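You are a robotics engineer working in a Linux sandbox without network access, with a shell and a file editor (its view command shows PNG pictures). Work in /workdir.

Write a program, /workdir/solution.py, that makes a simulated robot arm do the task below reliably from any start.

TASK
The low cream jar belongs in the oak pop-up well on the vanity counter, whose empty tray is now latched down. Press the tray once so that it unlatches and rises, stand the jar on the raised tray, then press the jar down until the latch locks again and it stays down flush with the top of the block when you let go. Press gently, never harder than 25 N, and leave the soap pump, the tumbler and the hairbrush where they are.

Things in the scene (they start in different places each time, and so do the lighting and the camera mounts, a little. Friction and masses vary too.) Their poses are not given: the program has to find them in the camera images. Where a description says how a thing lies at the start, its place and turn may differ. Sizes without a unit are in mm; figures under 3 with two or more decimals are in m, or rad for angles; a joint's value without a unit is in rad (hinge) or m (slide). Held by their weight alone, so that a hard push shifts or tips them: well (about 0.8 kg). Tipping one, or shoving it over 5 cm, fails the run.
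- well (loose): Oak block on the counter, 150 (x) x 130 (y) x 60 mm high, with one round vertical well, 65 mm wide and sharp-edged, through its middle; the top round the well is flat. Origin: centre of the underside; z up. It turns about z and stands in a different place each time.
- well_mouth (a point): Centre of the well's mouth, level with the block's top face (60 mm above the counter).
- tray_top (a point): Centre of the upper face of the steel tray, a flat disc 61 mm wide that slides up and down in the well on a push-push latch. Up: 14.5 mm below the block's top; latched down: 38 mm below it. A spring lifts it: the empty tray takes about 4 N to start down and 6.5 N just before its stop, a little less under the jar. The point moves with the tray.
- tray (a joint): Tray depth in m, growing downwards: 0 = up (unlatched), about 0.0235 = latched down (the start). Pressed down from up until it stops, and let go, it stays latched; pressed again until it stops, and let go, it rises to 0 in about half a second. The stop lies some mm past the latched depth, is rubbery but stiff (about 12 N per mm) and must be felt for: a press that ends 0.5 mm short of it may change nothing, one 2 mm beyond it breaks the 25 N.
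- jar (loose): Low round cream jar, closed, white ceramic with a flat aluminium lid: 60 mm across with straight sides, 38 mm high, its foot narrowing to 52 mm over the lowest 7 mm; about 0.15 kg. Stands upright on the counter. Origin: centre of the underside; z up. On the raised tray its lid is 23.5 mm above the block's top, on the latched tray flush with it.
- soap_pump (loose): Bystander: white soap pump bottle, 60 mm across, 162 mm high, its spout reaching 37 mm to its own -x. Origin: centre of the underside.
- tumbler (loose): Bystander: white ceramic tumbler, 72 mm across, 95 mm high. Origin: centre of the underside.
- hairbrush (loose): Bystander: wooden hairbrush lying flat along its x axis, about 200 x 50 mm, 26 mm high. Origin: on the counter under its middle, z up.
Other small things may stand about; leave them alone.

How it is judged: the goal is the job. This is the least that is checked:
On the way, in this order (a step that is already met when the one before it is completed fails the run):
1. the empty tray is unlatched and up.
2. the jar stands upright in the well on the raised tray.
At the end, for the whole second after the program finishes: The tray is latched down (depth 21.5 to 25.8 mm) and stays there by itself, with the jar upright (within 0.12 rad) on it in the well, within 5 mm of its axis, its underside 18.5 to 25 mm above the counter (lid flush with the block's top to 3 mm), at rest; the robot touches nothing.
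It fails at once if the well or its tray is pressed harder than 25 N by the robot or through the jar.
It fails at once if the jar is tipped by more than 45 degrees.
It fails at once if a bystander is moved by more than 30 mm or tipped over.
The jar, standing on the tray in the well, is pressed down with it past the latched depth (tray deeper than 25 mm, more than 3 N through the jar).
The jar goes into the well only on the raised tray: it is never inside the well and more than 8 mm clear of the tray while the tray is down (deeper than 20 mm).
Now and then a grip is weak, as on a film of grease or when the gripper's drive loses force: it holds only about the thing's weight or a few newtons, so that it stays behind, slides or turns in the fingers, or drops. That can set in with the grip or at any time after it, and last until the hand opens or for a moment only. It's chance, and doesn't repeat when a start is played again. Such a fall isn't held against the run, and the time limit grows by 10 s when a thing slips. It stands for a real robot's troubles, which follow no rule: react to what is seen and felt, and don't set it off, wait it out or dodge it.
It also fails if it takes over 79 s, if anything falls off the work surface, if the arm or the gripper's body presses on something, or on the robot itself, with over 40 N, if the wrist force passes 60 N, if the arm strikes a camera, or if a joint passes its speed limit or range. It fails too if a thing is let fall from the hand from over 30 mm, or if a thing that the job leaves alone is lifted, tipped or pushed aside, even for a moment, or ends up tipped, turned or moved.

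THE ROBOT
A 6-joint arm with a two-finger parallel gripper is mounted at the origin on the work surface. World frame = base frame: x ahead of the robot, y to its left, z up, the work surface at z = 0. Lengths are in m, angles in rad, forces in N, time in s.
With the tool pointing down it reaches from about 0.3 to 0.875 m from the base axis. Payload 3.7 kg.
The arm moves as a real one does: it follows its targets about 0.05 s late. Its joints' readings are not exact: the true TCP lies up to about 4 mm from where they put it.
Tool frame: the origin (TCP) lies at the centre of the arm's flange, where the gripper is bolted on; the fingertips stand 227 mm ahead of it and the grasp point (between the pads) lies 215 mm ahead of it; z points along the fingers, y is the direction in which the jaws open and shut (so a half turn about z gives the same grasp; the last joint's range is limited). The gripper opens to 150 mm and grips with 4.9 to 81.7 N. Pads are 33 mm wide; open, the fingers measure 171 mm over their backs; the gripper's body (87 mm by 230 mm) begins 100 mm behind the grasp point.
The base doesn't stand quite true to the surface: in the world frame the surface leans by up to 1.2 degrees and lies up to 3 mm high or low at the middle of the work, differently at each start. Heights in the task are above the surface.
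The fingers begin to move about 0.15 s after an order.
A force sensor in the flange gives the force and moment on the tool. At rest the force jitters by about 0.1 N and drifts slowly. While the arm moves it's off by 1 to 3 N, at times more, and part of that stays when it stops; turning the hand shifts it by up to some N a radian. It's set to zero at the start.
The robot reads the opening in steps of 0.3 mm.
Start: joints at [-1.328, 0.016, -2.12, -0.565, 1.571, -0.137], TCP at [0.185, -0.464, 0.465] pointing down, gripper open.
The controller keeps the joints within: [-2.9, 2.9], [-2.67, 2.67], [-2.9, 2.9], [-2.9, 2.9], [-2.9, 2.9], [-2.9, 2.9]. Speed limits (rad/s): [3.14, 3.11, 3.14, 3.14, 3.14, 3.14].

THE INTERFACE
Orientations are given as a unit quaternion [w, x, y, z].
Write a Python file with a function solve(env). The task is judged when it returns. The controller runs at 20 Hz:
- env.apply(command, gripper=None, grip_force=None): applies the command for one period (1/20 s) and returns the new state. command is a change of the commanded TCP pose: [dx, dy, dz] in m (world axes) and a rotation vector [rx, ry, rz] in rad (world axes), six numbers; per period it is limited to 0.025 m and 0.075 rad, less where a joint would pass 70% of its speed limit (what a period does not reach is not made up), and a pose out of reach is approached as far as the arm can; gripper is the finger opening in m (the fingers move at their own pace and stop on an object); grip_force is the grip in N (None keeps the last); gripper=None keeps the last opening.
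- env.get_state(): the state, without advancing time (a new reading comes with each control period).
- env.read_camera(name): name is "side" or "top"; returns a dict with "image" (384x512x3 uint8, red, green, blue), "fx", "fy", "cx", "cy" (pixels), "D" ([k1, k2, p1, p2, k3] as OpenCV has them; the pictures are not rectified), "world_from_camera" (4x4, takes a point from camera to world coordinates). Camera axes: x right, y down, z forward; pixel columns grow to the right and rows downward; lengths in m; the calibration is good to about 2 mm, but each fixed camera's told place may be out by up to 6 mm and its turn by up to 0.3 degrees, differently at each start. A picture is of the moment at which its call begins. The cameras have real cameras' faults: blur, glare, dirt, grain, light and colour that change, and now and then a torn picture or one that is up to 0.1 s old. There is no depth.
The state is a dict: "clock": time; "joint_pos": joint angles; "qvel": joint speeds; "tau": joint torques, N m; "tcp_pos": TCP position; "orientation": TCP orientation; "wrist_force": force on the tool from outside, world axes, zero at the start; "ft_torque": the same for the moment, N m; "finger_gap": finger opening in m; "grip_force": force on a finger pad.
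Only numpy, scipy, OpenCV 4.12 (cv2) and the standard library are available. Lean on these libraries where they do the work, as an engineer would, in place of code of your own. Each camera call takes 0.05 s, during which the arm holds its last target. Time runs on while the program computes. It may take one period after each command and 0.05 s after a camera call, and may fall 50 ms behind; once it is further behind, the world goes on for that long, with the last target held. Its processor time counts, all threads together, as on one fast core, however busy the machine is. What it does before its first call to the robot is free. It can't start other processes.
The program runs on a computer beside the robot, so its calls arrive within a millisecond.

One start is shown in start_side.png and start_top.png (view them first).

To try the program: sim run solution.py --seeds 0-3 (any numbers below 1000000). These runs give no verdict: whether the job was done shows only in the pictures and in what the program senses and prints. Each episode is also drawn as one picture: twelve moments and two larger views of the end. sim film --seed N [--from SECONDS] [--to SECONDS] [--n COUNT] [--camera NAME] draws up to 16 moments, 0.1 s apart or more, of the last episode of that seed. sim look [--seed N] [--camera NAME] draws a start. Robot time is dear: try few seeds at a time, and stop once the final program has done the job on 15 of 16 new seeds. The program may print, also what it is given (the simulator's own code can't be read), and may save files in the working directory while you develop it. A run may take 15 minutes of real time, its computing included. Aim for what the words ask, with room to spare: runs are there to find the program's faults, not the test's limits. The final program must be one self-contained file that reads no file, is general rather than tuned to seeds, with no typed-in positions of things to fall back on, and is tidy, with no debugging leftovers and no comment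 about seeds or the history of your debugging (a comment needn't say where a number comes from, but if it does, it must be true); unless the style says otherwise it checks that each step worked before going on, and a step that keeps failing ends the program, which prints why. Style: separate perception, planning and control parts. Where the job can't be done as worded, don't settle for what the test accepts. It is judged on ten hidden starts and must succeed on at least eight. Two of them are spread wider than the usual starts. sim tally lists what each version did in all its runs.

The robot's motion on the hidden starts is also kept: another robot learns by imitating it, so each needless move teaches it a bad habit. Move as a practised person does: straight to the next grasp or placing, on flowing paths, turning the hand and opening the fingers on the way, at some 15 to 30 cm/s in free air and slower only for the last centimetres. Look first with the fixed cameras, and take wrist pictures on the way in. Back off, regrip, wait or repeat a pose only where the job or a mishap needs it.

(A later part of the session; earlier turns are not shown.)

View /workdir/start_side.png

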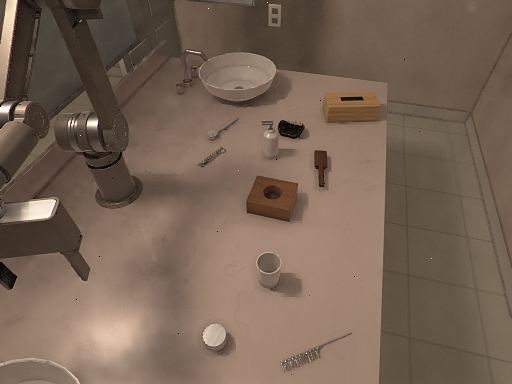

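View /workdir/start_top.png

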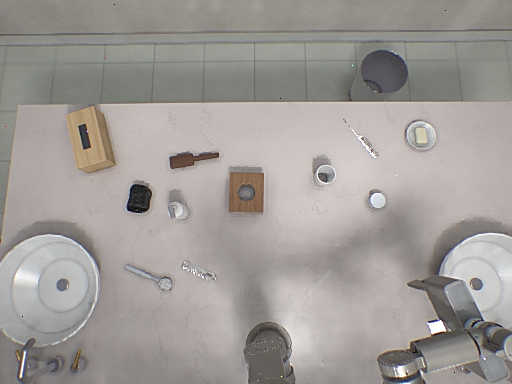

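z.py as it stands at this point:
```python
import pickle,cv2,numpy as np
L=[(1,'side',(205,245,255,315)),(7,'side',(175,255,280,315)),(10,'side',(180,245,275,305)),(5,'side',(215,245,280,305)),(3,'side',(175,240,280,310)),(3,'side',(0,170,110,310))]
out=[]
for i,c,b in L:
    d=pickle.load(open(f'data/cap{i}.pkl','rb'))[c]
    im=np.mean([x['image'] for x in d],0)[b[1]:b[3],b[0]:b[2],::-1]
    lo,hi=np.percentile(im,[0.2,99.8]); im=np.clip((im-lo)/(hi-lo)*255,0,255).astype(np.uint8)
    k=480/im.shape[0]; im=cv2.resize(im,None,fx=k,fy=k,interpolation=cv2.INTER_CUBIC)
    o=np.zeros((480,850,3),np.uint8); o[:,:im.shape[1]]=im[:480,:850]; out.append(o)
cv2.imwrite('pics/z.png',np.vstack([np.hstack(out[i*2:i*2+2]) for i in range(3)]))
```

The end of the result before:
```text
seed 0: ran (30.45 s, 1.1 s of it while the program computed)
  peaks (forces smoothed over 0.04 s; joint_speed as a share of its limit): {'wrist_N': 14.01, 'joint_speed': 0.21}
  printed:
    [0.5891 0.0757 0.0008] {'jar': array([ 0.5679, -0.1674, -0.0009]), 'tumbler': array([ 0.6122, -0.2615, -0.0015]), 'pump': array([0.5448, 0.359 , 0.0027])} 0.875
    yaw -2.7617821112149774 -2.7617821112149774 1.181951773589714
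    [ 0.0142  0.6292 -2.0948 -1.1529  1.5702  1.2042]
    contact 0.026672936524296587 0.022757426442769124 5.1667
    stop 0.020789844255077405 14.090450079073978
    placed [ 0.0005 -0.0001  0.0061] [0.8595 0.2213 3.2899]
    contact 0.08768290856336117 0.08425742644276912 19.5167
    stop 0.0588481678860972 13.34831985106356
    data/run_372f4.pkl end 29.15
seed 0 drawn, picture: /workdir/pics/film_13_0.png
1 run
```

View /workdir/pics/film_13_0.png

```bash
cd /workdir; cat > lg.py <<'E'
import pickle,sys,numpy as np
s0,log,pics,notes=pickle.load(open(sys.argv[1],'rb'))
a,b=float(sys.argv[2]),float(sys.argv[3]); k=int(sys.argv[4]) if len(sys.argv)>4 else 1
for c,g,s in log[::k]:
    if a<=s['clock']<=b:
        p=(s['tcp_pos']-[0,0,.227])*1e3; e=(s0['tcp_pos']+c[:3]-s['tcp_pos'])*1e3
        print('%.2f'%s['clock'],'p %.1f %.1f %.2f'%tuple(p),'e %.1f %.1f %.1f'%tuple(e),'F %.2f %.2f %.2f'%tuple(s['wrist_force']),'M %.3f %.3f'%tuple(s['ft_torque'][:2]),'g %.1f %.1f'%(s['finger_gap']*1e3,s['grip_force']),g)
E
python3 lg.py data/run_372f4.pkl 0 4.5 3;python3 lg.py data/run_372f4.pkl 4.5 8.4; python3 lg.py data/run_372f4.pkl 8.4 10.6 2;  python3 lg.py data/run_372f4.pkl 10.6 12
```

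```bash
cd /workdir; python3 lg.py data/run_372f4.pkl 12 19.6 2;python3 lg.py data/run_372f4.pkl 19.6 26 8; python3 lg.py data/run_372f4.pkl 26 29; cat > pv.py <<'E'
import pickle,sys,cv2,numpy as np
s0,log,pics,notes=pickle.load(open(sys.argv[1],'rb'))
T=[];last={}
for n,s,r in pics[8:]:
    if s['clock']-last.get(n,-9)<.6: continue
    last[n]=s['clock']; P=np.linalg.inv(r['world_from_camera'])@np.r_[s['tcp_pos']-[0,0,.22],1]
    c=(P[0]/P[2]*r['fx']+r['cx'],P[1]/P[2]*r['fy']+r['cy'])
    im=cv2.getRectSubPix(r['image'][...,::-1].copy(),(90,90),c); im=cv2.normalize(im,None,0,255,cv2.NORM_MINMAX)
    im=cv2.resize(im,None,fx=5,fy=5,interpolation=cv2.INTER_CUBIC); cv2.putText(im,'%s %.1f'%(n,s['clock']),(5,20),0,.6,(0,255,0),2);T.append(im)
while len(T)%4:T.append(T[0]*0)
cv2.imwrite('pics/z.png',np.vstack([np.hstack(T[i:i+4]) for i in range(0,len(T),4)]))
E
python3 pv.py data/run_372f4.pkl
```

View /workdir/pics/z.png

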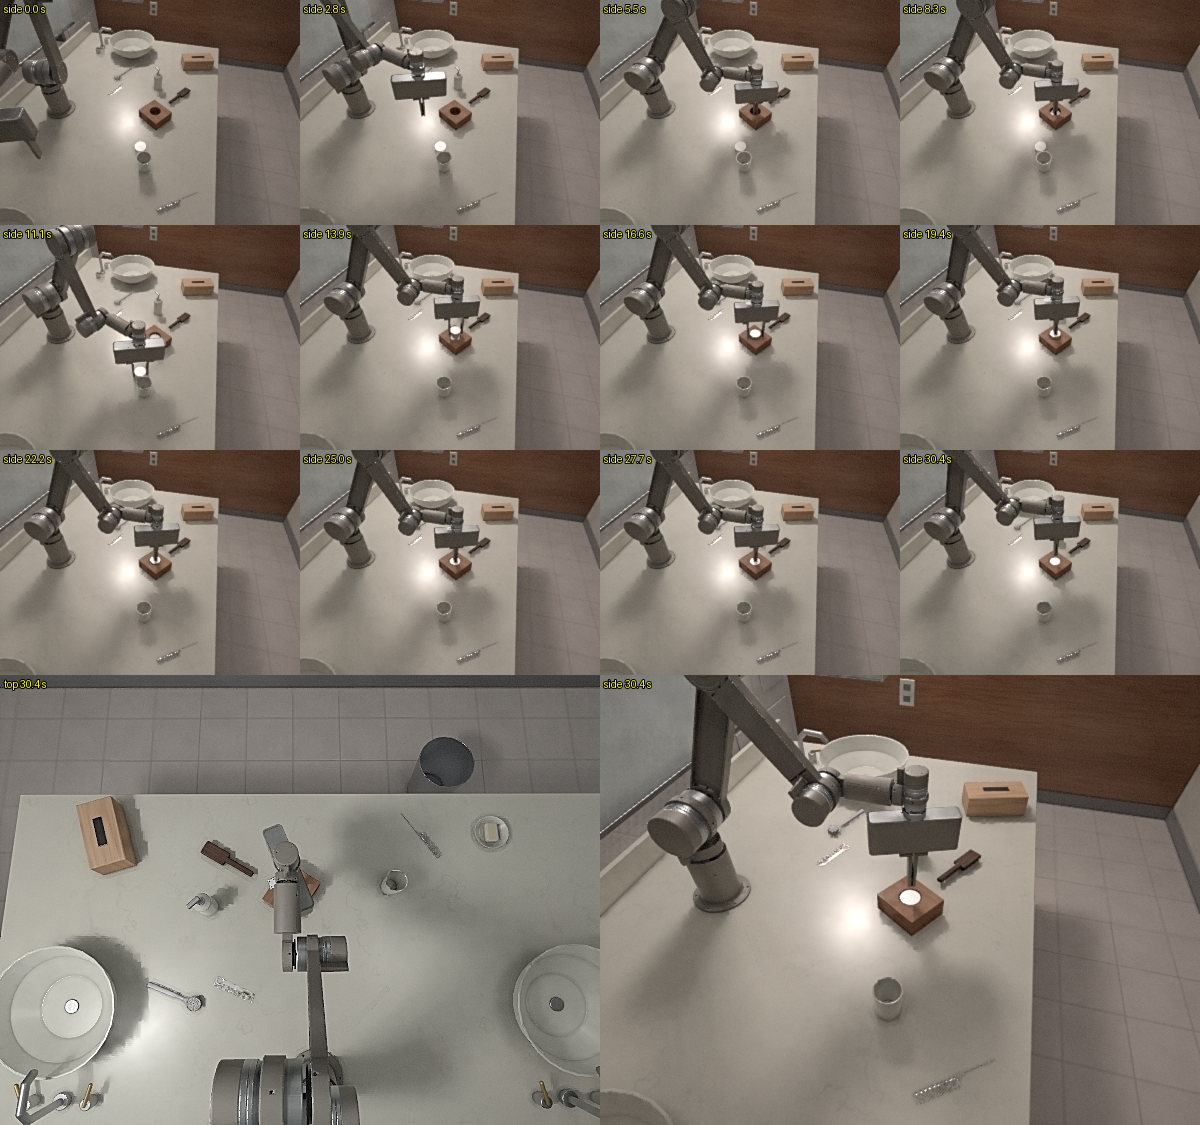

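```text
0.93 p 185.4 -464.3 238.30 e 0.5 0.6 -0.2 F -0.15 -0.26 -0.34 M -0.022 0.015 g 150.1 0.0 0
1.07 p 189.8 -458.6 237.83 e 3.7 5.1 -1.5 F -1.27 -0.67 0.07 M -0.093 0.077 g 146.1 0.0 0
1.23 p 204.2 -439.0 233.99 e 6.1 8.0 -1.6 F -0.51 -1.12 -0.25 M -0.074 0.054 g 122.3 0.0 0
1.38 p 227.0 -408.3 228.77 e 7.3 9.4 -1.9 F -0.76 0.72 -1.64 M -0.011 0.030 g 95.8 0.0 0
1.52 p 251.9 -374.6 223.12 e 7.1 8.7 -2.0 F -1.04 0.20 0.42 M -0.008 0.013 g 69.2 0.0 0
1.68 p 276.6 -341.6 217.51 e 7.1 8.7 -2.1 F -1.02 -0.48 -0.19 M 0.001 0.030 g 42.7 0.0 0
1.82 p 301.1 -308.6 211.86 e 7.2 8.7 -2.1 F -0.18 0.03 0.13 M -0.005 -0.000 g 16.2 0.0 0
1.98 p 325.6 -275.5 206.59 e 7.4 8.5 -2.6 F -0.29 -0.51 -0.15 M 0.007 0.008 g 0.9 0.0 0
2.12 p 350.0 -242.4 201.52 e 7.6 8.4 -3.2 F -1.35 0.11 -0.71 M -0.004 0.028 g 0.6 0.0 0
2.27 p 374.6 -209.4 195.82 e 7.7 8.4 -3.2 F -0.61 0.45 0.26 M 0.007 0.045 g 0.6 0.0 0
2.42 p 398.7 -176.2 189.24 e 8.2 8.1 -2.5 F -0.60 -0.07 -0.78 M -0.004 0.032 g 0.6 0.0 0
2.58 p 423.3 -143.4 183.10 e 8.2 8.2 -2.8 F -0.97 -0.61 0.38 M -0.013 0.019 g 0.6 0.0 0
2.73 p 447.7 -110.6 176.18 e 8.3 8.2 -3.1 F -0.15 0.17 -1.38 M -0.011 0.023 g 0.6 0.0 0
2.88 p 472.1 -78.0 168.39 e 8.3 8.2 -3.4 F 0.10 -0.35 -0.44 M 0.017 0.012 g 0.6 0.0 0
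3.02 p 496.4 -45.5 159.52 e 8.3 8.2 -3.9 F -0.33 -1.28 0.81 M -0.001 0.013 g 0.6 0.0 0
3.17 p 520.4 -13.4 149.08 e 8.2 8.2 -4.7 F -1.06 -0.16 -0.39 M 0.009 0.021 g 0.6 0.0 0
3.33 p 544.1 18.2 136.32 e 8.0 7.9 -5.8 F 0.44 -1.08 -0.39 M 0.002 0.018 g 0.6 0.0 0
3.48 p 566.8 48.5 119.54 e 7.3 7.1 -8.3 F -0.44 0.24 -0.12 M 0.011 0.002 g 0.6 0.0 0
3.62 p 584.8 72.5 95.38 e 3.1 1.6 -9.8 F 0.09 0.42 -1.03 M 0.095 -0.074 g 0.6 0.0 0
3.77 p 589.2 78.1 67.11 e -0.1 -2.4 -10.9 F 0.26 -0.61 0.75 M 0.005 -0.021 g 0.6 0.0 0
3.92 p 588.2 77.8 41.74 e 1.0 -2.1 -3.5 F -1.31 0.76 -1.32 M 0.028 0.043 g 0.6 0.0 0
4.08 p 588.6 77.1 34.57 e 0.6 -1.4 0.2 F -0.51 0.88 -0.47 M 0.031 0.015 g 0.6 0.0 None
4.42 p 589.0 75.9 35.44 e 0.2 -0.1 -0.7 F -0.40 0.75 -0.85 M 0.028 0.014 g 0.6 0.0 None
4.52 p 589.1 75.8 35.63 e 0.0 -0.1 -2.1 F -0.40 0.27 -0.18 M 0.014 0.004 g 0.6 0.0 None
4.57 p 589.2 75.8 35.18 e -0.1 -0.0 -2.2 F -0.15 0.28 -0.19 M 0.019 0.005 g 0.6 0.0 None
4.62 p 589.3 75.7 34.41 e -0.1 -0.0 -2.0 F -1.00 0.12 -0.18 M 0.018 0.035 g 0.6 0.0 None
4.67 p 589.3 75.7 33.52 e -0.2 -0.0 -1.8 F -0.87 -0.02 -0.69 M 0.020 0.029 g 0.6 0.0 None
4.72 p 589.4 75.7 32.69 e -0.2 -0.0 -1.5 F -0.56 0.31 0.20 M 0.017 0.011 g 0.6 0.0 None
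4.77 p 589.4 75.7 31.94 e -0.3 -0.0 -1.4 F -0.71 -0.13 -0.32 M 0.025 0.013 g 0.6 0.0 None
4.82 p 589.5 75.7 31.26 e -0.3 -0.0 -1.3 F -0.48 0.14 -0.39 M 0.005 0.011 g 0.6 0.0 None
4.87 p 589.5 75.7 30.59 e -0.4 -0.0 -1.2 F -0.54 -0.19 -0.14 M -0.002 0.018 g 0.6 0.0 None
4.92 p 589.5 75.7 29.90 e -0.3 -0.0 -1.1 F -0.12 0.40 -0.10 M 0.016 0.008 g 0.6 0.0 None
4.97 p 589.4 75.7 29.19 e -0.2 -0.0 -1.0 F -0.59 0.29 -0.29 M 0.022 0.030 g 0.6 0.0 None
5.02 p 589.3 75.7 28.51 e -0.2 -0.0 -1.0 F -0.70 0.11 -0.48 M 0.012 0.032 g 0.6 0.0 None
5.07 p 589.3 75.7 27.82 e -0.1 -0.0 -0.9 F -0.29 -0.13 -0.33 M 0.005 0.005 g 0.6 0.0 None
5.12 p 589.2 75.7 27.19 e -0.1 -0.0 -0.8 F -0.80 0.01 -0.11 M 0.006 0.022 g 0.6 0.0 None
5.17 p 589.2 75.7 26.67 e -0.1 -0.0 -0.9 F -3.31 -0.83 3.77 M 0.035 0.594 g 0.3 1.9 None
5.22 p 589.2 75.7 26.28 e -0.1 -0.0 -0.7 F -3.43 -0.51 6.11 M 0.062 0.688 g 0.3 2.8 None
5.27 p 589.3 75.7 26.09 e -0.1 -0.0 -0.7 F -3.24 -0.46 6.10 M 0.068 0.666 g 0.3 2.9 None
5.32 p 589.3 75.7 26.02 e -0.1 -0.0 -0.9 F -3.35 -0.23 5.78 M 0.088 0.679 g 0.3 2.9 None
5.37 p 589.3 75.7 25.95 e -0.2 -0.0 -1.0 F -3.20 -0.05 6.11 M 0.085 0.681 g 0.3 2.9 None
5.42 p 589.3 75.7 25.82 e -0.2 -0.0 -1.1 F -3.40 -0.00 5.86 M 0.088 0.692 g 0.3 2.9 None
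5.47 p 589.3 75.7 25.65 e -0.2 -0.0 -1.1 F -3.42 -0.06 6.16 M 0.094 0.674 g 0.3 2.9 None
5.52 p 589.3 75.7 25.46 e -0.2 -0.0 -1.1 F -3.42 -0.38 6.12 M 0.082 0.679 g 0.3 2.9 None
5.57 p 589.3 75.7 25.26 e -0.2 -0.0 -1.1 F -3.39 -0.26 6.14 M 0.102 0.695 g 0.3 3.0 None
5.62 p 589.3 75.7 25.07 e -0.2 -0.0 -1.1 F -3.66 0.11 6.43 M 0.121 0.724 g 0.3 3.1 None
5.67 p 589.3 75.7 24.87 e -0.2 -0.0 -1.1 F -3.32 0.00 6.55 M 0.123 0.726 g 0.3 3.1 None
5.72 p 589.3 75.7 24.67 e -0.2 -0.0 -1.1 F -3.21 -0.06 6.00 M 0.136 0.729 g 0.3 3.1 None
5.77 p 589.3 75.7 24.48 e -0.2 -0.0 -1.1 F -3.25 0.09 6.05 M 0.147 0.721 g 0.3 3.1 None
5.82 p 589.3 75.7 24.28 e -0.2 -0.0 -1.1 F -3.18 0.45 6.04 M 0.170 0.713 g 0.3 3.0 None
5.87 p 589.3 75.7 24.07 e -0.2 -0.0 -1.1 F -3.05 0.46 6.19 M 0.181 0.701 g 0.3 3.0 None
5.92 p 589.3 75.7 23.87 e -0.2 -0.0 -1.1 F -2.90 0.22 6.10 M 0.184 0.705 g 0.3 3.1 None
5.97 p 589.3 75.7 23.68 e -0.2 -0.0 -1.1 F -2.99 0.10 6.35 M 0.187 0.709 g 0.3 3.1 None
6.02 p 589.3 75.7 23.48 e -0.2 -0.0 -1.1 F -3.20 0.77 6.07 M 0.208 0.722 g 0.3 3.1 None
6.07 p 589.3 75.7 23.29 e -0.2 -0.0 -1.1 F -3.11 0.85 6.22 M 0.217 0.724 g 0.3 3.1 None
6.12 p 589.3 75.7 23.08 e -0.2 -0.0 -1.1 F -3.23 0.97 5.75 M 0.238 0.735 g 0.3 3.1 None
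6.17 p 589.3 75.7 22.88 e -0.2 -0.0 -1.1 F -3.31 1.00 6.09 M 0.249 0.745 g 0.3 3.1 None
6.22 p 589.3 75.7 22.69 e -0.2 -0.0 -1.1 F -3.00 0.56 5.98 M 0.248 0.726 g 0.3 3.1 None
6.27 p 589.3 75.7 22.49 e -0.2 -0.0 -1.1 F -3.14 0.58 5.71 M 0.262 0.738 g 0.3 3.1 None
6.32 p 589.3 75.7 22.30 e -0.2 -0.0 -1.1 F -3.10 0.95 5.96 M 0.282 0.738 g 0.3 3.1 None
6.37 p 589.3 75.7 22.09 e -0.2 -0.0 -1.1 F -3.08 1.04 6.16 M 0.282 0.755 g 0.3 3.2 None
6.42 p 589.3 75.7 21.89 e -0.2 -0.0 -1.1 F -3.23 1.12 6.10 M 0.292 0.767 g 0.3 3.2 None
6.47 p 589.3 75.7 21.73 e -0.2 -0.0 -1.2 F -3.04 0.93 6.51 M 0.248 0.692 g 0.3 3.2 None
6.52 p 589.3 75.7 21.57 e -0.2 -0.0 -1.2 F -3.03 0.65 6.44 M 0.220 0.693 g 0.3 3.3 None
6.57 p 589.4 75.7 21.41 e -0.2 -0.0 -1.3 F -3.34 0.42 6.97 M 0.210 0.744 g 0.3 3.6 None
6.62 p 589.4 75.7 21.30 e -0.2 -0.0 -1.3 F -3.42 0.78 8.03 M 0.169 0.782 g 0.3 4.0 None
6.67 p 589.4 75.7 21.21 e -0.3 -0.0 -1.4 F -3.45 0.49 8.64 M 0.160 0.810 g 0.3 4.4 None
6.72 p 589.4 75.7 21.12 e -0.3 -0.0 -1.6 F -3.74 0.52 9.37 M 0.157 0.843 g 0.3 4.7 None
6.77 p 589.5 75.7 21.05 e -0.3 -0.0 -1.7 F -3.99 0.42 9.99 M 0.151 0.898 g 0.3 5.1 None
6.82 p 589.5 75.7 20.98 e -0.3 -0.0 -1.8 F -4.26 0.58 10.70 M 0.168 0.952 g 0.3 5.5 None
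6.87 p 589.5 75.7 20.91 e -0.4 -0.0 -2.0 F -4.63 0.79 11.61 M 0.177 1.006 g 0.3 5.9 None
6.92 p 589.6 75.7 20.85 e -0.4 -0.0 -2.1 F -4.88 0.69 12.73 M 0.186 1.040 g 0.3 6.4 None
6.97 p 589.6 75.7 20.80 e -0.4 -0.0 -2.0 F -5.07 0.53 13.35 M 0.185 1.087 g 0.3 6.7 None
7.02 p 589.6 75.7 20.79 e -0.4 -0.0 -2.0 F -5.04 0.66 13.24 M 0.189 1.106 g 0.3 6.7 None
7.07 p 589.6 75.7 20.79 e -0.4 -0.0 -1.0 F -4.81 0.62 13.02 M 0.198 1.052 g 0.3 6.6 None
7.12 p 589.6 75.7 21.06 e -0.4 -0.0 -0.3 F -1.34 1.02 9.20 M 0.189 0.180 g 0.3 4.7 None
7.17 p 589.5 75.7 21.70 e -0.4 -0.0 0.1 F 2.52 1.17 6.33 M 0.160 -0.738 g 0.6 3.0 None
7.22 p 589.6 75.7 22.61 e -0.4 -0.0 0.2 F 2.23 1.10 5.37 M 0.116 -0.646 g 0.6 3.0 None
7.27 p 589.6 75.7 23.58 e -0.4 -0.0 0.2 F 2.38 0.75 5.07 M 0.078 -0.663 g 0.6 2.9 None
7.32 p 589.6 75.7 24.59 e -0.4 0.0 0.2 F 2.69 -0.42 4.83 M -0.020 -0.672 g 0.6 2.8 None
7.37 p 589.6 75.7 25.60 e -0.4 0.0 0.2 F 2.51 -0.14 4.80 M -0.003 -0.671 g 0.6 2.8 None
7.42 p 589.6 75.7 26.59 e -0.4 0.0 0.2 F 2.23 -0.49 4.53 M -0.020 -0.685 g 0.6 2.7 None
7.47 p 589.6 75.7 27.58 e -0.4 0.0 0.2 F 3.01 -0.31 4.15 M 0.048 -0.725 g 0.6 2.7 None
7.52 p 589.6 75.7 28.56 e -0.4 0.0 0.2 F 3.26 0.44 4.47 M 0.110 -0.734 g 0.6 2.6 None
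7.57 p 589.6 75.7 29.52 e -0.4 0.0 0.2 F 2.84 0.55 4.37 M 0.085 -0.657 g 0.6 2.6 None
7.62 p 589.5 75.7 30.45 e -0.4 0.0 0.3 F 2.87 0.49 4.02 M 0.064 -0.645 g 0.6 2.5 None
7.67 p 589.5 75.6 31.39 e -0.4 0.1 0.4 F 2.81 0.65 3.66 M 0.062 -0.665 g 0.6 2.4 None
7.72 p 589.5 75.7 32.27 e -0.3 0.1 0.5 F 2.90 0.61 3.64 M 0.060 -0.638 g 0.6 2.4 None
7.77 p 589.4 75.6 33.15 e -0.2 0.1 0.6 F 2.78 0.65 3.61 M 0.056 -0.626 g 0.6 2.3 None
7.82 p 589.3 75.6 34.08 e -0.2 0.1 0.7 F 2.66 0.29 3.60 M 0.028 -0.617 g 0.6 2.3 None
7.87 p 589.2 75.6 35.08 e -0.1 0.1 0.7 F 2.76 0.15 4.04 M 0.036 -0.623 g 0.6 2.2 None
7.92 p 589.2 75.6 36.07 e -0.1 0.1 0.7 F 2.60 0.86 3.69 M 0.014 -0.619 g 0.6 2.1 None
7.97 p 589.2 75.6 37.09 e -0.0 0.1 0.7 F 2.04 -0.33 3.46 M -0.018 -0.580 g 0.6 2.1 None
8.02 p 589.2 75.6 38.08 e -0.0 0.1 0.7 F 2.13 -0.39 3.58 M -0.024 -0.579 g 0.6 2.0 None
8.07 p 589.1 75.6 39.08 e -0.0 0.1 0.7 F 2.15 0.15 3.38 M -0.043 -0.577 g 0.6 2.0 None
8.12 p 589.1 75.6 40.06 e 0.0 0.1 0.7 F 2.12 0.05 3.30 M -0.050 -0.563 g 0.6 1.9 None
8.17 p 589.1 75.6 41.06 e 0.0 0.1 0.7 F 1.80 -0.23 3.05 M -0.063 -0.562 g 0.6 1.9 None
8.22 p 589.1 75.6 42.04 e 0.0 0.1 0.7 F 1.55 -0.30 3.27 M -0.069 -0.533 g 0.6 1.8 None
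8.27 p 589.1 75.6 43.03 e 0.0 0.1 0.7 F 1.54 -0.46 2.95 M -0.109 -0.519 g 0.6 1.7 None
8.32 p 589.1 75.6 44.02 e 0.0 0.1 0.7 F 1.43 -0.62 3.29 M -0.118 -0.502 g 0.6 1.7 None
8.37 p 589.1 75.6 45.00 e 0.1 0.1 0.8 F 1.58 -1.38 2.71 M -0.145 -0.503 g 0.6 1.6 None
8.42 p 589.1 75.6 45.99 e 0.1 0.1 0.8 F 1.10 -0.76 2.83 M -0.157 -0.475 g 0.6 1.6 None
8.52 p 589.1 75.6 48.01 e 0.1 0.1 0.7 F 1.45 -0.74 2.54 M -0.192 -0.440 g 0.6 1.6 None
8.62 p 589.1 75.6 50.01 e 0.1 0.1 0.8 F 1.43 -1.72 1.85 M -0.253 -0.432 g 0.6 1.5 None
8.72 p 588.7 75.6 51.18 e 0.4 0.1 3.0 F -0.02 -0.12 -0.84 M 0.001 -0.011 g 0.6 0.0 None
8.82 p 588.4 75.6 56.50 e 0.7 0.1 7.8 F -0.84 0.92 -2.65 M 0.031 0.038 g 0.6 0.0 None
8.92 p 588.6 75.6 70.41 e 0.5 0.1 8.8 F -0.87 -0.02 -0.28 M 0.011 0.003 g 0.6 0.0 0.085
9.02 p 588.8 74.2 86.13 e -0.2 -4.7 1.8 F -0.97 1.47 0.59 M 0.152 0.024 g 4.3 0.0 0.085
9.12 p 588.2 62.8 92.85 e -1.0 -9.4 -1.5 F -0.55 1.11 1.21 M 0.113 -0.019 g 19.5 0.0 0.085
9.22 p 586.3 41.8 92.65 e -1.1 -11.7 -0.8 F -1.00 0.39 -0.91 M 0.095 0.026 g 36.9 0.0 0.085
9.32 p 583.7 15.1 90.87 e -1.0 -12.3 -0.6 F -0.18 1.25 -0.18 M 0.063 0.006 g 54.6 0.0 0.085
9.42 p 581.2 -13.0 89.15 e -0.8 -11.5 -1.6 F -0.31 -0.20 0.39 M -0.003 0.013 g 72.3 0.0 0.085
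9.52 p 578.8 -40.5 86.55 e -0.7 -11.2 -2.4 F -1.06 0.57 -0.51 M 0.015 0.006 g 83.3 0.0 0.085
9.62 p 576.3 -67.7 82.81 e -0.7 -11.2 -2.6 F 1.42 0.46 0.19 M 0.020 -0.016 g 84.8 0.0 0.085
9.72 p 573.6 -94.7 78.08 e -0.3 -11.2 -2.6 F -0.96 0.38 -1.05 M 0.024 0.010 g 85.1 0.0 0.085
9.82 p 571.0 -121.4 72.49 e -0.0 -10.8 -3.1 F 0.21 0.83 -0.40 M 0.022 -0.000 g 85.1 0.0 0.085
9.92 p 568.9 -145.8 65.92 e 0.3 -7.2 -3.6 F -0.24 0.01 -0.12 M -0.068 -0.010 g 85.1 0.0 None
10.02 p 567.5 -162.7 58.30 e 0.5 -2.9 -4.4 F -1.33 0.13 -0.82 M -0.082 0.040 g 85.1 0.0 None
10.12 p 567.6 -169.2 48.55 e 0.3 1.8 -8.3 F 0.84 -0.51 0.11 M -0.074 -0.005 g 85.1 0.0 None
10.22 p 567.9 -168.9 33.26 e 0.1 1.5 -6.6 F -0.80 0.08 -0.68 M -0.002 -0.011 g 85.1 0.0 None
10.32 p 567.4 -168.2 20.60 e 0.5 0.8 -0.7 F -0.58 -0.34 -0.93 M 0.004 0.018 g 85.1 0.0 None
10.42 p 567.6 -167.9 17.43 e 0.3 0.5 1.7 F -0.61 0.46 -0.32 M 0.018 0.013 g 85.1 0.0 None
10.52 p 567.8 -167.6 18.55 e 0.2 0.2 0.6 F -0.56 0.66 -0.37 M 0.021 0.010 g 85.1 0.0 None
10.72 p 567.9 -167.4 19.55 e 0.0 0.0 -0.4 F -0.45 0.08 -0.13 M 0.011 0.009 g 85.1 0.0 0.03
10.78 p 567.9 -167.4 19.55 e 0.0 -0.0 -0.4 F -0.34 0.32 -0.02 M 0.013 0.023 g 85.1 0.0 0.03
10.82 p 567.9 -167.4 19.56 e 0.0 -0.0 -0.5 F -0.37 0.12 -0.00 M 0.011 0.018 g 85.1 0.0 0.03
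10.88 p 567.9 -167.4 19.56 e 0.0 -0.0 -0.5 F -0.32 0.30 0.07 M 0.021 0.009 g 81.1 0.0 0.03
10.93 p 567.9 -167.4 19.56 e 0.0 -0.0 -0.5 F -0.47 0.32 -0.14 M 0.017 0.011 g 74.1 0.0 0.03
10.97 p 567.9 -167.4 19.57 e 0.0 -0.0 -0.5 F -0.33 0.06 -0.01 M 0.011 0.000 g 65.9 0.0 0.03
11.03 p 567.9 -167.4 19.58 e 0.0 -0.0 -0.5 F -1.17 0.27 0.43 M 0.119 0.078 g 59.2 30.0 0.03
11.07 p 567.9 -167.3 19.59 e 0.0 -0.0 -0.5 F -0.67 0.28 -0.22 M 0.031 -0.007 g 59.2 30.0 0.03
11.12 p 567.9 -167.3 19.60 e 0.0 -0.0 -0.5 F -0.51 0.14 -0.11 M 0.045 0.005 g 59.2 30.0 0.03
11.18 p 567.9 -167.3 19.61 e 0.0 -0.0 -0.5 F -0.70 0.09 -0.19 M 0.037 -0.008 g 59.2 30.0 0.03
11.22 p 567.9 -167.3 19.59 e 0.0 -0.0 -0.5 F -0.44 0.15 -0.00 M 0.027 0.006 g 59.2 30.0 0.03
11.28 p 567.9 -167.3 19.59 e 0.0 -0.0 -0.5 F -0.77 0.21 -0.15 M 0.031 -0.010 g 59.2 30.0 0.03
11.32 p 567.9 -167.3 19.59 e 0.0 -0.0 -0.5 F -0.70 0.26 -0.14 M 0.040 -0.003 g 59.2 30.0 0.03
11.38 p 567.9 -167.3 19.59 e 0.0 -0.0 -0.5 F -0.65 -0.00 -0.24 M 0.040 -0.005 g 59.2 30.0 0.03
11.43 p 567.9 -167.3 19.59 e 0.0 -0.0 -0.5 F -0.51 0.17 -0.06 M 0.032 -0.001 g 59.2 30.0 0.03
11.47 p 567.9 -167.3 19.60 e 0.0 -0.0 -0.5 F -0.57 0.19 -0.23 M 0.026 -0.002 g 59.2 30.0 0.03
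11.53 p 567.9 -167.3 19.60 e 0.0 -0.0 -0.5 F -0.61 0.12 -0.09 M 0.037 -0.001 g 59.2 30.0 0.03
11.57 p 567.9 -167.3 19.59 e 0.0 -0.0 -0.5 F -0.66 0.15 -0.05 M 0.035 0.005 g 59.2 30.0 0.03
11.62 p 567.9 -167.3 19.59 e 0.0 -0.0 -0.5 F -0.70 0.21 0.06 M 0.035 -0.004 g 59.2 30.0 0.03
11.68 p 567.9 -167.3 19.59 e 0.0 -0.0 -0.5 F -0.70 -0.06 -0.12 M 0.041 0.006 g 59.2 30.0 0.03
```

```text
12.20 p 567.9 -167.3 20.32 e 0.1 -0.1 2.1 F -0.32 0.18 -2.65 M 0.016 -0.001 g 59.2 30.0 None
12.30 p 567.6 -167.2 25.69 e 0.4 -0.2 6.6 F -0.86 0.75 -4.07 M 0.034 0.043 g 59.2 30.0 None
12.40 p 567.6 -167.0 39.46 e 0.4 1.0 9.2 F -1.32 0.25 -4.51 M -0.024 0.012 g 59.2 30.0 None
12.50 p 568.0 -163.1 59.54 e 0.7 5.2 10.7 F -0.30 -0.03 -3.20 M -0.122 0.009 g 59.2 30.0 None
12.60 p 569.2 -150.4 83.09 e 1.0 9.6 8.0 F 0.00 -0.13 -1.25 M -0.112 0.019 g 59.2 30.0 None
12.70 p 571.1 -130.1 103.29 e 1.1 11.0 3.9 F -0.29 -1.48 -1.25 M -0.037 -0.011 g 59.2 30.0 None
12.80 p 573.1 -106.2 117.15 e 1.2 11.3 2.3 F -0.50 0.25 -1.81 M -0.004 -0.013 g 59.2 30.0 None
12.90 p 575.2 -81.0 127.29 e 1.3 11.4 1.7 F -0.71 -0.42 -2.58 M -0.015 0.017 g 59.2 30.0 None
13.00 p 577.4 -55.1 135.33 e 1.3 11.6 1.2 F 0.28 -0.56 -1.30 M 0.012 -0.011 g 59.2 30.0 None
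13.10 p 579.7 -28.8 141.81 e 1.4 11.7 0.5 F -0.04 0.83 -2.73 M 0.013 0.028 g 59.2 30.0 None
13.20 p 582.0 -2.1 146.55 e 1.4 11.9 -0.9 F -0.64 -0.53 -1.30 M -0.013 0.020 g 59.2 30.0 None
13.30 p 584.3 24.9 148.81 e 1.5 11.8 -4.4 F 0.55 -0.25 -1.61 M 0.007 -0.014 g 59.2 30.0 None
13.40 p 586.4 50.2 144.99 e 1.2 8.0 -8.7 F -0.83 1.38 -0.97 M 0.154 0.042 g 59.2 30.0 None
13.50 p 588.3 67.4 133.89 e 0.5 3.4 -12.2 F -0.30 1.80 -0.56 M 0.158 -0.024 g 59.2 30.0 None
13.60 p 589.1 75.5 116.67 e -0.0 -0.2 -10.7 F -0.15 1.22 -2.46 M 0.128 -0.033 g 59.2 30.0 None
13.70 p 588.9 76.7 101.01 e 0.2 -1.0 -5.0 F -0.35 -0.41 -3.30 M -0.038 0.030 g 59.2 30.0 None
13.80 p 588.9 76.6 93.87 e 0.2 -0.9 -1.1 F -0.40 0.04 -2.17 M 0.024 0.001 g 59.2 30.0 None
13.90 p 589.1 76.3 93.38 e 0.1 -0.6 -0.6 F -0.98 0.81 -1.32 M 0.029 0.024 g 59.2 30.0 None
14.43 p 589.2 75.7 93.60 e -0.1 -0.0 -0.8 F -0.88 0.55 -1.78 M 0.047 0.022 g 59.2 30.0 None
14.53 p 589.3 75.7 93.49 e -0.2 -0.0 -2.3 F -0.60 0.63 -0.81 M 0.023 0.008 g 59.2 30.0 None
14.63 p 589.3 75.7 91.45 e -0.1 -0.0 -1.9 F -0.45 -0.11 -2.22 M 0.019 0.021 g 59.2 30.0 None
14.73 p 589.2 75.7 89.14 e -0.0 -0.0 -1.2 F -0.56 0.28 -1.98 M 0.026 0.017 g 59.2 30.0 None
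14.83 p 589.2 75.7 87.32 e -0.0 -0.0 -1.0 F -0.50 0.01 -1.81 M 0.018 -0.008 g 59.2 30.0 None
14.93 p 589.2 75.7 85.68 e -0.0 -0.0 -0.9 F 0.02 0.09 -1.98 M 0.013 -0.012 g 59.2 30.0 None
15.03 p 589.2 75.7 84.07 e -0.0 -0.0 -0.9 F -0.38 0.01 -1.62 M 0.011 0.002 g 59.2 30.0 None
15.13 p 589.2 75.7 82.46 e -0.0 -0.0 -0.9 F -1.30 0.21 -1.41 M 0.013 0.032 g 59.2 30.0 None
15.23 p 589.2 75.7 80.85 e -0.0 -0.0 -0.9 F -0.25 -0.20 -1.45 M 0.016 -0.001 g 59.2 30.0 None
15.33 p 589.1 75.7 79.24 e -0.0 -0.0 -0.9 F -0.45 0.14 -1.76 M 0.015 0.005 g 59.2 30.0 None
15.43 p 589.2 75.7 77.65 e -0.0 -0.0 -0.9 F -0.37 -0.21 -2.09 M 0.005 0.003 g 59.2 30.0 None
15.53 p 589.1 75.7 76.04 e -0.0 -0.0 -0.9 F -0.75 -0.34 -2.05 M -0.003 0.019 g 59.2 30.0 None
15.63 p 589.1 75.7 74.44 e 0.0 -0.0 -0.9 F 0.51 0.06 -1.93 M 0.022 -0.012 g 59.2 30.0 None
15.73 p 589.1 75.7 72.84 e -0.0 -0.0 -0.9 F 0.88 0.50 -1.61 M 0.019 -0.035 g 59.2 30.0 None
15.83 p 589.1 75.7 71.24 e 0.0 -0.0 -0.9 F -0.46 0.43 -1.79 M 0.020 0.017 g 59.2 30.0 None
15.93 p 589.1 75.7 69.63 e -0.0 -0.0 -0.9 F -0.33 1.20 -1.98 M 0.048 0.015 g 59.2 30.0 None
16.03 p 589.1 75.7 68.03 e 0.0 -0.0 -0.9 F 0.01 0.48 -1.54 M 0.042 0.000 g 59.2 30.0 None
16.13 p 589.3 75.7 67.05 e -0.2 -0.0 -0.7 F -1.12 0.58 1.59 M 0.064 0.111 g 59.2 30.0 None
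16.23 p 589.3 75.7 66.85 e -0.2 -0.0 -0.5 F -0.02 0.77 1.51 M 0.099 -0.137 g 59.2 30.0 None
16.33 p 589.3 75.7 66.85 e -0.2 -0.0 -0.5 F -0.26 0.60 1.70 M 0.097 -0.122 g 59.2 30.0 0.076
16.43 p 589.3 75.7 66.77 e -0.1 -0.0 -0.4 F -0.70 0.24 -0.05 M 0.033 0.017 g 63.1 0.0 0.076
16.53 p 589.1 75.7 66.56 e 0.0 -0.0 -0.2 F -0.18 0.48 -0.16 M 0.030 -0.009 g 73.8 0.0 0.076
16.63 p 589.1 75.7 66.54 e 0.1 -0.0 -0.2 F -0.02 0.48 -0.25 M 0.025 -0.005 g 75.6 0.0 0.076
16.73 p 589.1 75.7 66.54 e 0.1 -0.0 -0.2 F -0.01 0.72 -0.21 M 0.018 -0.006 g 75.9 0.0 0.076
16.83 p 589.1 75.7 66.45 e 0.1 0.0 -0.1 F 0.02 0.61 -0.52 M 0.024 -0.008 g 75.9 0.0 0.076
16.93 p 588.9 75.7 66.26 e 0.3 -0.0 3.0 F 0.62 -0.37 -1.15 M 0.002 -0.023 g 75.9 0.0 None
17.03 p 588.4 75.7 70.60 e 0.8 0.0 7.4 F -0.65 0.39 -0.31 M 0.028 0.014 g 75.9 0.0 None
17.13 p 588.7 75.7 82.97 e 0.5 0.0 6.2 F -0.63 0.33 0.55 M 0.010 0.023 g 75.9 0.0 None
17.23 p 589.1 75.7 94.59 e 0.1 0.0 0.4 F -0.10 -0.54 0.63 M 0.003 0.003 g 75.9 0.0 None
17.33 p 589.1 75.7 97.85 e -0.0 0.0 -2.1 F -0.12 -0.04 -0.35 M 0.004 0.012 g 75.9 0.0 0
17.43 p 589.2 75.7 97.09 e -0.0 -0.0 -1.3 F -0.32 -0.56 -0.89 M -0.010 0.003 g 75.9 0.0 0
17.53 p 589.2 75.7 96.36 e -0.1 -0.0 -0.6 F -0.53 -0.90 -1.63 M -0.033 0.022 g 65.0 0.0 0
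17.63 p 589.2 75.7 96.11 e -0.1 -0.0 -0.3 F -0.74 -0.60 -1.64 M -0.009 0.032 g 48.2 0.0 0
17.73 p 589.3 75.7 96.07 e -0.1 -0.0 -0.3 F -0.82 -0.66 -1.64 M -0.023 0.033 g 30.5 0.0 0
17.83 p 589.2 75.7 96.05 e -0.1 -0.0 -0.3 F -0.95 -0.51 -1.56 M -0.014 0.026 g 12.8 0.0 0
17.93 p 589.2 75.7 95.98 e -0.0 -0.0 -0.2 F -0.66 -0.48 -1.29 M -0.018 0.028 g 1.8 0.0 0
18.03 p 589.2 75.7 95.96 e -0.0 -0.0 -0.2 F -0.55 -0.61 -1.18 M -0.017 0.019 g 0.6 0.0 0
18.13 p 589.1 75.7 95.94 e 0.0 0.0 -0.2 F -0.61 -0.51 -1.11 M -0.004 0.020 g 0.6 0.0 0
18.23 p 589.1 75.7 95.94 e 0.0 -0.0 -0.2 F -0.61 -0.76 -1.24 M -0.015 0.029 g 0.6 0.0 0
18.77 p 589.1 75.7 95.93 e 0.0 -0.0 -0.2 F -0.72 -0.62 -1.35 M -0.015 0.021 g 0.6 0.0 None
18.87 p 589.1 75.7 95.36 e 0.0 -0.0 -0.8 F -0.27 -0.68 -0.88 M -0.021 0.011 g 0.6 0.0 None
18.97 p 589.1 75.7 93.94 e 0.1 0.0 -0.6 F 0.06 -0.51 -0.68 M -0.023 -0.023 g 0.6 0.0 None
19.07 p 589.1 75.7 92.61 e 0.1 -0.0 -0.5 F -0.08 -0.63 -0.48 M -0.019 -0.011 g 0.6 0.0 None
19.17 p 589.1 75.7 91.48 e 0.0 0.0 -0.5 F 0.05 0.33 -0.12 M 0.024 -0.000 g 0.6 0.0 None
19.27 p 589.1 75.7 90.37 e 0.0 -0.0 -0.6 F -0.33 0.45 -0.32 M 0.016 0.001 g 0.6 0.0 None
19.37 p 589.1 75.7 89.22 e 0.0 0.0 -0.7 F -0.99 -0.20 -0.89 M 0.007 0.033 g 0.6 0.0 None
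19.47 p 589.2 75.7 88.15 e -0.0 -0.0 -0.8 F -1.16 0.19 1.39 M 0.046 0.166 g 0.6 0.8 None
19.57 p 589.2 75.7 87.15 e -0.1 -0.0 -0.6 F -0.04 0.55 1.98 M 0.080 0.072 g 0.6 0.9 None
19.77 p 589.2 75.7 86.35 e -0.1 -0.0 -0.6 F -0.10 0.94 2.37 M 0.112 0.042 g 0.6 0.9 None
20.17 p 589.2 75.7 84.69 e -0.1 -0.0 -0.5 F 0.19 1.11 2.61 M 0.147 -0.095 g 0.6 1.0 None
20.57 p 589.2 75.7 83.05 e -0.0 -0.0 -0.5 F 1.01 0.70 2.31 M 0.198 -0.187 g 0.6 1.2 None
20.97 p 589.2 75.7 81.40 e -0.0 -0.0 -0.4 F 0.65 0.73 2.53 M 0.186 -0.179 g 0.6 1.3 None
21.37 p 589.2 75.7 79.80 e -0.0 -0.0 -0.4 F 0.20 1.27 3.71 M 0.225 -0.183 g 0.6 1.5 None
21.77 p 589.2 75.7 78.20 e -0.0 -0.0 -0.4 F 0.92 2.00 3.23 M 0.294 -0.195 g 0.6 1.6 None
22.17 p 589.1 75.7 76.59 e -0.0 -0.0 -0.4 F 0.30 1.45 3.66 M 0.310 -0.161 g 0.6 1.8 None
22.57 p 589.1 75.7 74.99 e -0.0 -0.0 -0.4 F 0.63 1.42 4.01 M 0.340 -0.183 g 0.6 1.9 None
22.97 p 589.2 75.7 73.38 e -0.0 -0.0 -0.4 F 0.33 1.42 4.16 M 0.388 -0.163 g 0.6 2.1 None
23.37 p 589.1 75.7 71.77 e 0.0 -0.0 -0.4 F 0.16 1.67 4.76 M 0.391 -0.111 g 0.6 2.2 None
23.77 p 589.1 75.7 70.17 e 0.0 -0.0 -0.4 F -0.25 1.35 4.88 M 0.433 -0.067 g 0.6 2.4 None
24.17 p 589.1 75.7 68.58 e -0.0 -0.0 -0.4 F 0.07 1.49 4.67 M 0.441 -0.045 g 0.6 2.5 None
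24.57 p 589.1 75.7 67.01 e 0.0 -0.0 -0.5 F -0.25 1.75 5.62 M 0.446 0.010 g 0.6 2.7 None
24.97 p 589.1 75.7 65.44 e 0.0 -0.0 -0.5 F -0.80 1.99 5.54 M 0.467 0.007 g 0.6 2.7 None
25.37 p 589.2 75.7 63.75 e -0.0 -0.0 -0.4 F 0.24 1.49 4.33 M 0.381 -0.191 g 0.6 2.2 None
25.77 p 589.1 75.7 62.04 e 0.0 0.0 -0.3 F 0.46 0.72 4.64 M 0.231 -0.209 g 0.6 1.9 None
26.02 p 589.1 75.7 61.13 e 0.0 0.0 -0.4 F -0.54 1.36 5.96 M 0.388 0.035 g 0.6 2.4 None
26.07 p 589.1 75.7 60.92 e 0.1 -0.0 -0.4 F -0.52 1.31 6.21 M 0.388 0.051 g 0.6 2.4 None
26.12 p 589.1 75.7 60.71 e 0.0 0.0 -0.4 F -0.50 1.20 5.90 M 0.386 0.047 g 0.6 2.4 None
26.17 p 589.1 75.7 60.51 e 0.0 -0.0 -0.4 F -0.66 1.23 5.65 M 0.386 0.060 g 0.6 2.5 None
26.22 p 589.1 75.7 60.31 e 0.0 -0.0 -0.4 F -0.94 1.24 5.26 M 0.383 0.084 g 0.6 2.5 None
26.27 p 589.1 75.7 60.12 e 0.0 -0.0 -0.4 F -0.84 0.97 5.26 M 0.366 0.099 g 0.6 2.5 None
26.32 p 589.1 75.7 59.91 e 0.0 -0.0 -0.4 F -0.97 0.93 5.18 M 0.369 0.112 g 0.6 2.5 None
26.37 p 589.1 75.7 59.73 e 0.0 -0.0 -0.4 F -1.01 0.64 5.21 M 0.337 0.128 g 0.6 2.5 None
26.42 p 589.1 75.7 59.55 e 0.0 -0.0 -0.4 F -1.44 0.59 5.91 M 0.324 0.198 g 0.6 2.9 None
26.47 p 589.1 75.7 59.41 e 0.0 -0.0 -0.5 F -1.72 0.44 6.86 M 0.299 0.333 g 0.3 3.3 None
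26.52 p 589.1 75.7 59.30 e -0.0 0.0 -0.5 F -2.70 0.61 7.78 M 0.283 0.472 g 0.3 3.7 None
26.57 p 589.2 75.7 59.18 e -0.0 0.0 -0.6 F -2.95 0.13 8.56 M 0.245 0.537 g 0.3 4.2 None
26.62 p 589.2 75.7 59.13 e -0.0 0.0 -0.8 F -3.14 -0.17 8.80 M 0.176 0.580 g 0.3 4.4 None
26.67 p 589.2 75.7 59.06 e -0.1 0.0 -0.9 F -3.14 -0.19 9.50 M 0.138 0.602 g 0.3 4.8 None
26.72 p 589.3 75.7 59.00 e -0.1 0.0 -1.0 F -3.23 -0.44 10.09 M 0.113 0.612 g 0.3 5.1 None
26.77 p 589.3 75.7 58.95 e -0.2 0.0 -1.2 F -3.07 -0.84 10.66 M 0.087 0.635 g 0.3 5.4 None
26.82 p 589.4 75.7 58.90 e -0.2 -0.0 -1.3 F -3.20 -0.94 11.66 M 0.072 0.664 g 0.3 5.8 None
26.87 p 589.4 75.7 58.85 e -0.2 0.0 -1.3 F -3.62 -1.08 12.03 M 0.055 0.708 g 0.3 6.1 None
26.92 p 589.4 75.7 58.85 e -0.3 0.0 -1.3 F -3.45 -1.06 12.00 M 0.048 0.708 g 0.3 6.1 None
26.97 p 589.4 75.7 58.86 e -0.3 0.0 -0.3 F -3.42 -0.95 11.89 M 0.055 0.689 g 0.3 6.0 None
27.02 p 589.3 75.7 59.03 e -0.2 0.0 0.5 F -0.35 -0.90 9.42 M 0.076 0.010 g 0.6 4.8 None
27.07 p 589.2 75.7 59.50 e -0.1 0.0 1.1 F 1.52 -0.09 4.82 M 0.142 -0.389 g 0.6 2.7 None
27.12 p 589.0 75.7 59.92 e 0.1 0.0 1.6 F 1.30 0.07 3.16 M 0.074 -0.316 g 0.6 2.1 None
27.17 p 588.9 75.7 60.56 e 0.3 0.0 2.0 F 1.04 0.18 3.52 M 0.074 -0.312 g 0.6 2.0 None
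27.22 p 588.8 75.7 61.48 e 0.3 0.0 2.1 F 0.87 0.54 3.07 M 0.065 -0.286 g 0.6 1.9 None
27.27 p 588.9 75.7 62.64 e 0.3 0.0 1.9 F 0.74 0.12 3.13 M 0.028 -0.113 g 0.6 2.0 None
27.32 p 588.9 75.7 63.84 e 0.3 0.0 1.7 F 0.27 0.01 2.36 M -0.022 -0.002 g 0.6 1.9 None
27.37 p 588.9 75.7 64.92 e 0.3 0.0 1.6 F 0.58 -0.57 0.15 M -0.069 -0.124 g 0.6 0.4 None
27.42 p 588.7 75.7 65.69 e 0.4 0.1 1.9 F 0.08 0.38 -0.34 M 0.012 -0.017 g 0.6 0.0 None
27.47 p 588.7 75.7 66.60 e 0.5 0.1 2.0 F -0.59 0.48 -0.22 M 0.027 0.017 g 0.6 0.0 None
27.52 p 588.7 75.7 67.73 e 0.4 0.1 1.8 F 0.00 0.79 -0.19 M 0.024 0.003 g 0.6 0.0 None
27.57 p 588.8 75.7 68.98 e 0.3 0.0 1.6 F -0.39 0.43 -0.22 M 0.023 0.009 g 0.6 0.0 None
27.62 p 588.9 75.7 70.25 e 0.2 0.0 1.3 F -0.66 0.83 -0.62 M 0.030 0.025 g 0.6 0.0 None
27.67 p 589.0 75.7 71.46 e 0.2 0.1 1.1 F -0.77 0.33 -0.90 M 0.009 0.008 g 0.6 0.0 None
27.72 p 589.0 75.7 72.60 e 0.1 0.0 1.0 F -0.37 0.39 -1.09 M 0.015 0.012 g 0.6 0.0 None
27.77 p 589.0 75.7 73.70 e 0.1 0.1 0.9 F -0.64 0.03 -0.77 M -0.004 0.029 g 0.6 0.0 None
27.82 p 589.1 75.7 74.77 e 0.1 0.0 0.8 F -0.68 0.10 -0.76 M 0.006 0.029 g 0.6 0.0 None
27.87 p 589.1 75.7 75.81 e 0.1 0.0 0.7 F -0.74 0.14 -0.65 M 0.015 0.008 g 0.6 0.0 None
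27.92 p 589.1 75.7 76.86 e 0.1 0.0 0.7 F -0.47 0.23 -0.66 M 0.026 0.020 g 0.6 0.0 None
27.97 p 589.1 75.7 77.87 e 0.0 0.0 0.7 F -1.14 -0.30 -0.78 M 0.003 0.038 g 0.6 0.0 None
28.02 p 589.1 75.7 78.89 e 0.0 0.0 0.7 F -0.55 0.42 -0.68 M 0.017 0.032 g 0.6 0.0 None
28.07 p 589.1 75.7 79.91 e 0.0 0.0 0.6 F -0.08 0.16 -0.56 M 0.007 -0.006 g 0.6 0.0 None
28.12 p 589.1 75.7 80.91 e 0.0 0.0 0.6 F -0.65 0.46 -0.37 M 0.007 0.011 g 0.6 0.0 None
28.17 p 589.1 75.7 81.93 e 0.0 0.0 0.6 F -0.16 0.87 -0.89 M 0.027 0.015 g 0.6 0.0 None
28.22 p 589.1 75.7 82.94 e 0.0 0.0 0.6 F -0.94 0.42 -1.00 M 0.011 0.028 g 0.6 0.0 None
28.27 p 589.1 75.7 83.95 e 0.0 0.0 0.6 F -0.89 0.27 -1.07 M 0.010 0.018 g 0.6 0.0 None
28.32 p 589.1 75.7 84.94 e 0.0 0.0 0.6 F -0.50 0.47 -0.69 M 0.019 -0.007 g 0.6 0.0 None
28.37 p 589.1 75.7 85.95 e 0.0 0.0 0.6 F -0.20 0.27 -0.21 M 0.011 -0.014 g 0.6 0.0 None
28.42 p 589.1 75.7 86.94 e 0.0 0.0 0.6 F -0.47 0.33 -0.29 M 0.014 -0.007 g 0.6 0.0 None
28.47 p 589.1 75.7 87.95 e 0.0 0.0 0.6 F -0.02 0.26 -1.02 M 0.022 -0.003 g 0.6 0.0 None
28.52 p 589.1 75.7 88.95 e 0.0 0.0 0.6 F -0.21 -0.49 -0.76 M -0.001 -0.004 g 0.6 0.0 None
28.57 p 589.1 75.7 89.94 e 0.0 0.0 0.4 F 0.15 -0.37 -0.92 M -0.002 -0.001 g 0.6 0.0 None
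28.62 p 589.1 75.7 90.88 e 0.0 0.0 1.8 F 0.34 0.40 -1.28 M 0.015 -0.015 g 0.6 0.0 None
28.67 p 589.0 75.7 92.47 e 0.1 0.0 4.0 F 0.30 0.67 -1.65 M 0.029 -0.006 g 0.6 0.0 None
28.72 p 588.9 75.7 95.75 e 0.2 0.0 6.1 F 0.44 0.76 -2.03 M 0.016 -0.002 g 0.6 0.0 None
28.77 p 588.9 75.7 101.11 e 0.2 0.0 7.3 F -0.74 -0.09 -1.39 M 0.021 0.011 g 0.6 0.0 None
28.82 p 589.0 75.7 108.06 e 0.1 0.0 5.8 F -1.17 -0.30 -1.75 M 0.026 0.046 g 0.6 0.0 None
28.87 p 589.2 75.7 114.96 e -0.1 0.0 2.7 F -1.14 0.02 0.72 M 0.004 0.007 g 0.6 0.0 None
28.92 p 589.3 75.7 120.18 e -0.2 0.0 -0.2 F 0.16 0.15 0.41 M 0.016 -0.016 g 0.6 0.0 None
28.97 p 589.4 75.7 122.92 e -0.2 0.0 -2.2 F 0.01 0.36 1.00 M 0.017 0.004 g 0.6 0.0 None
```

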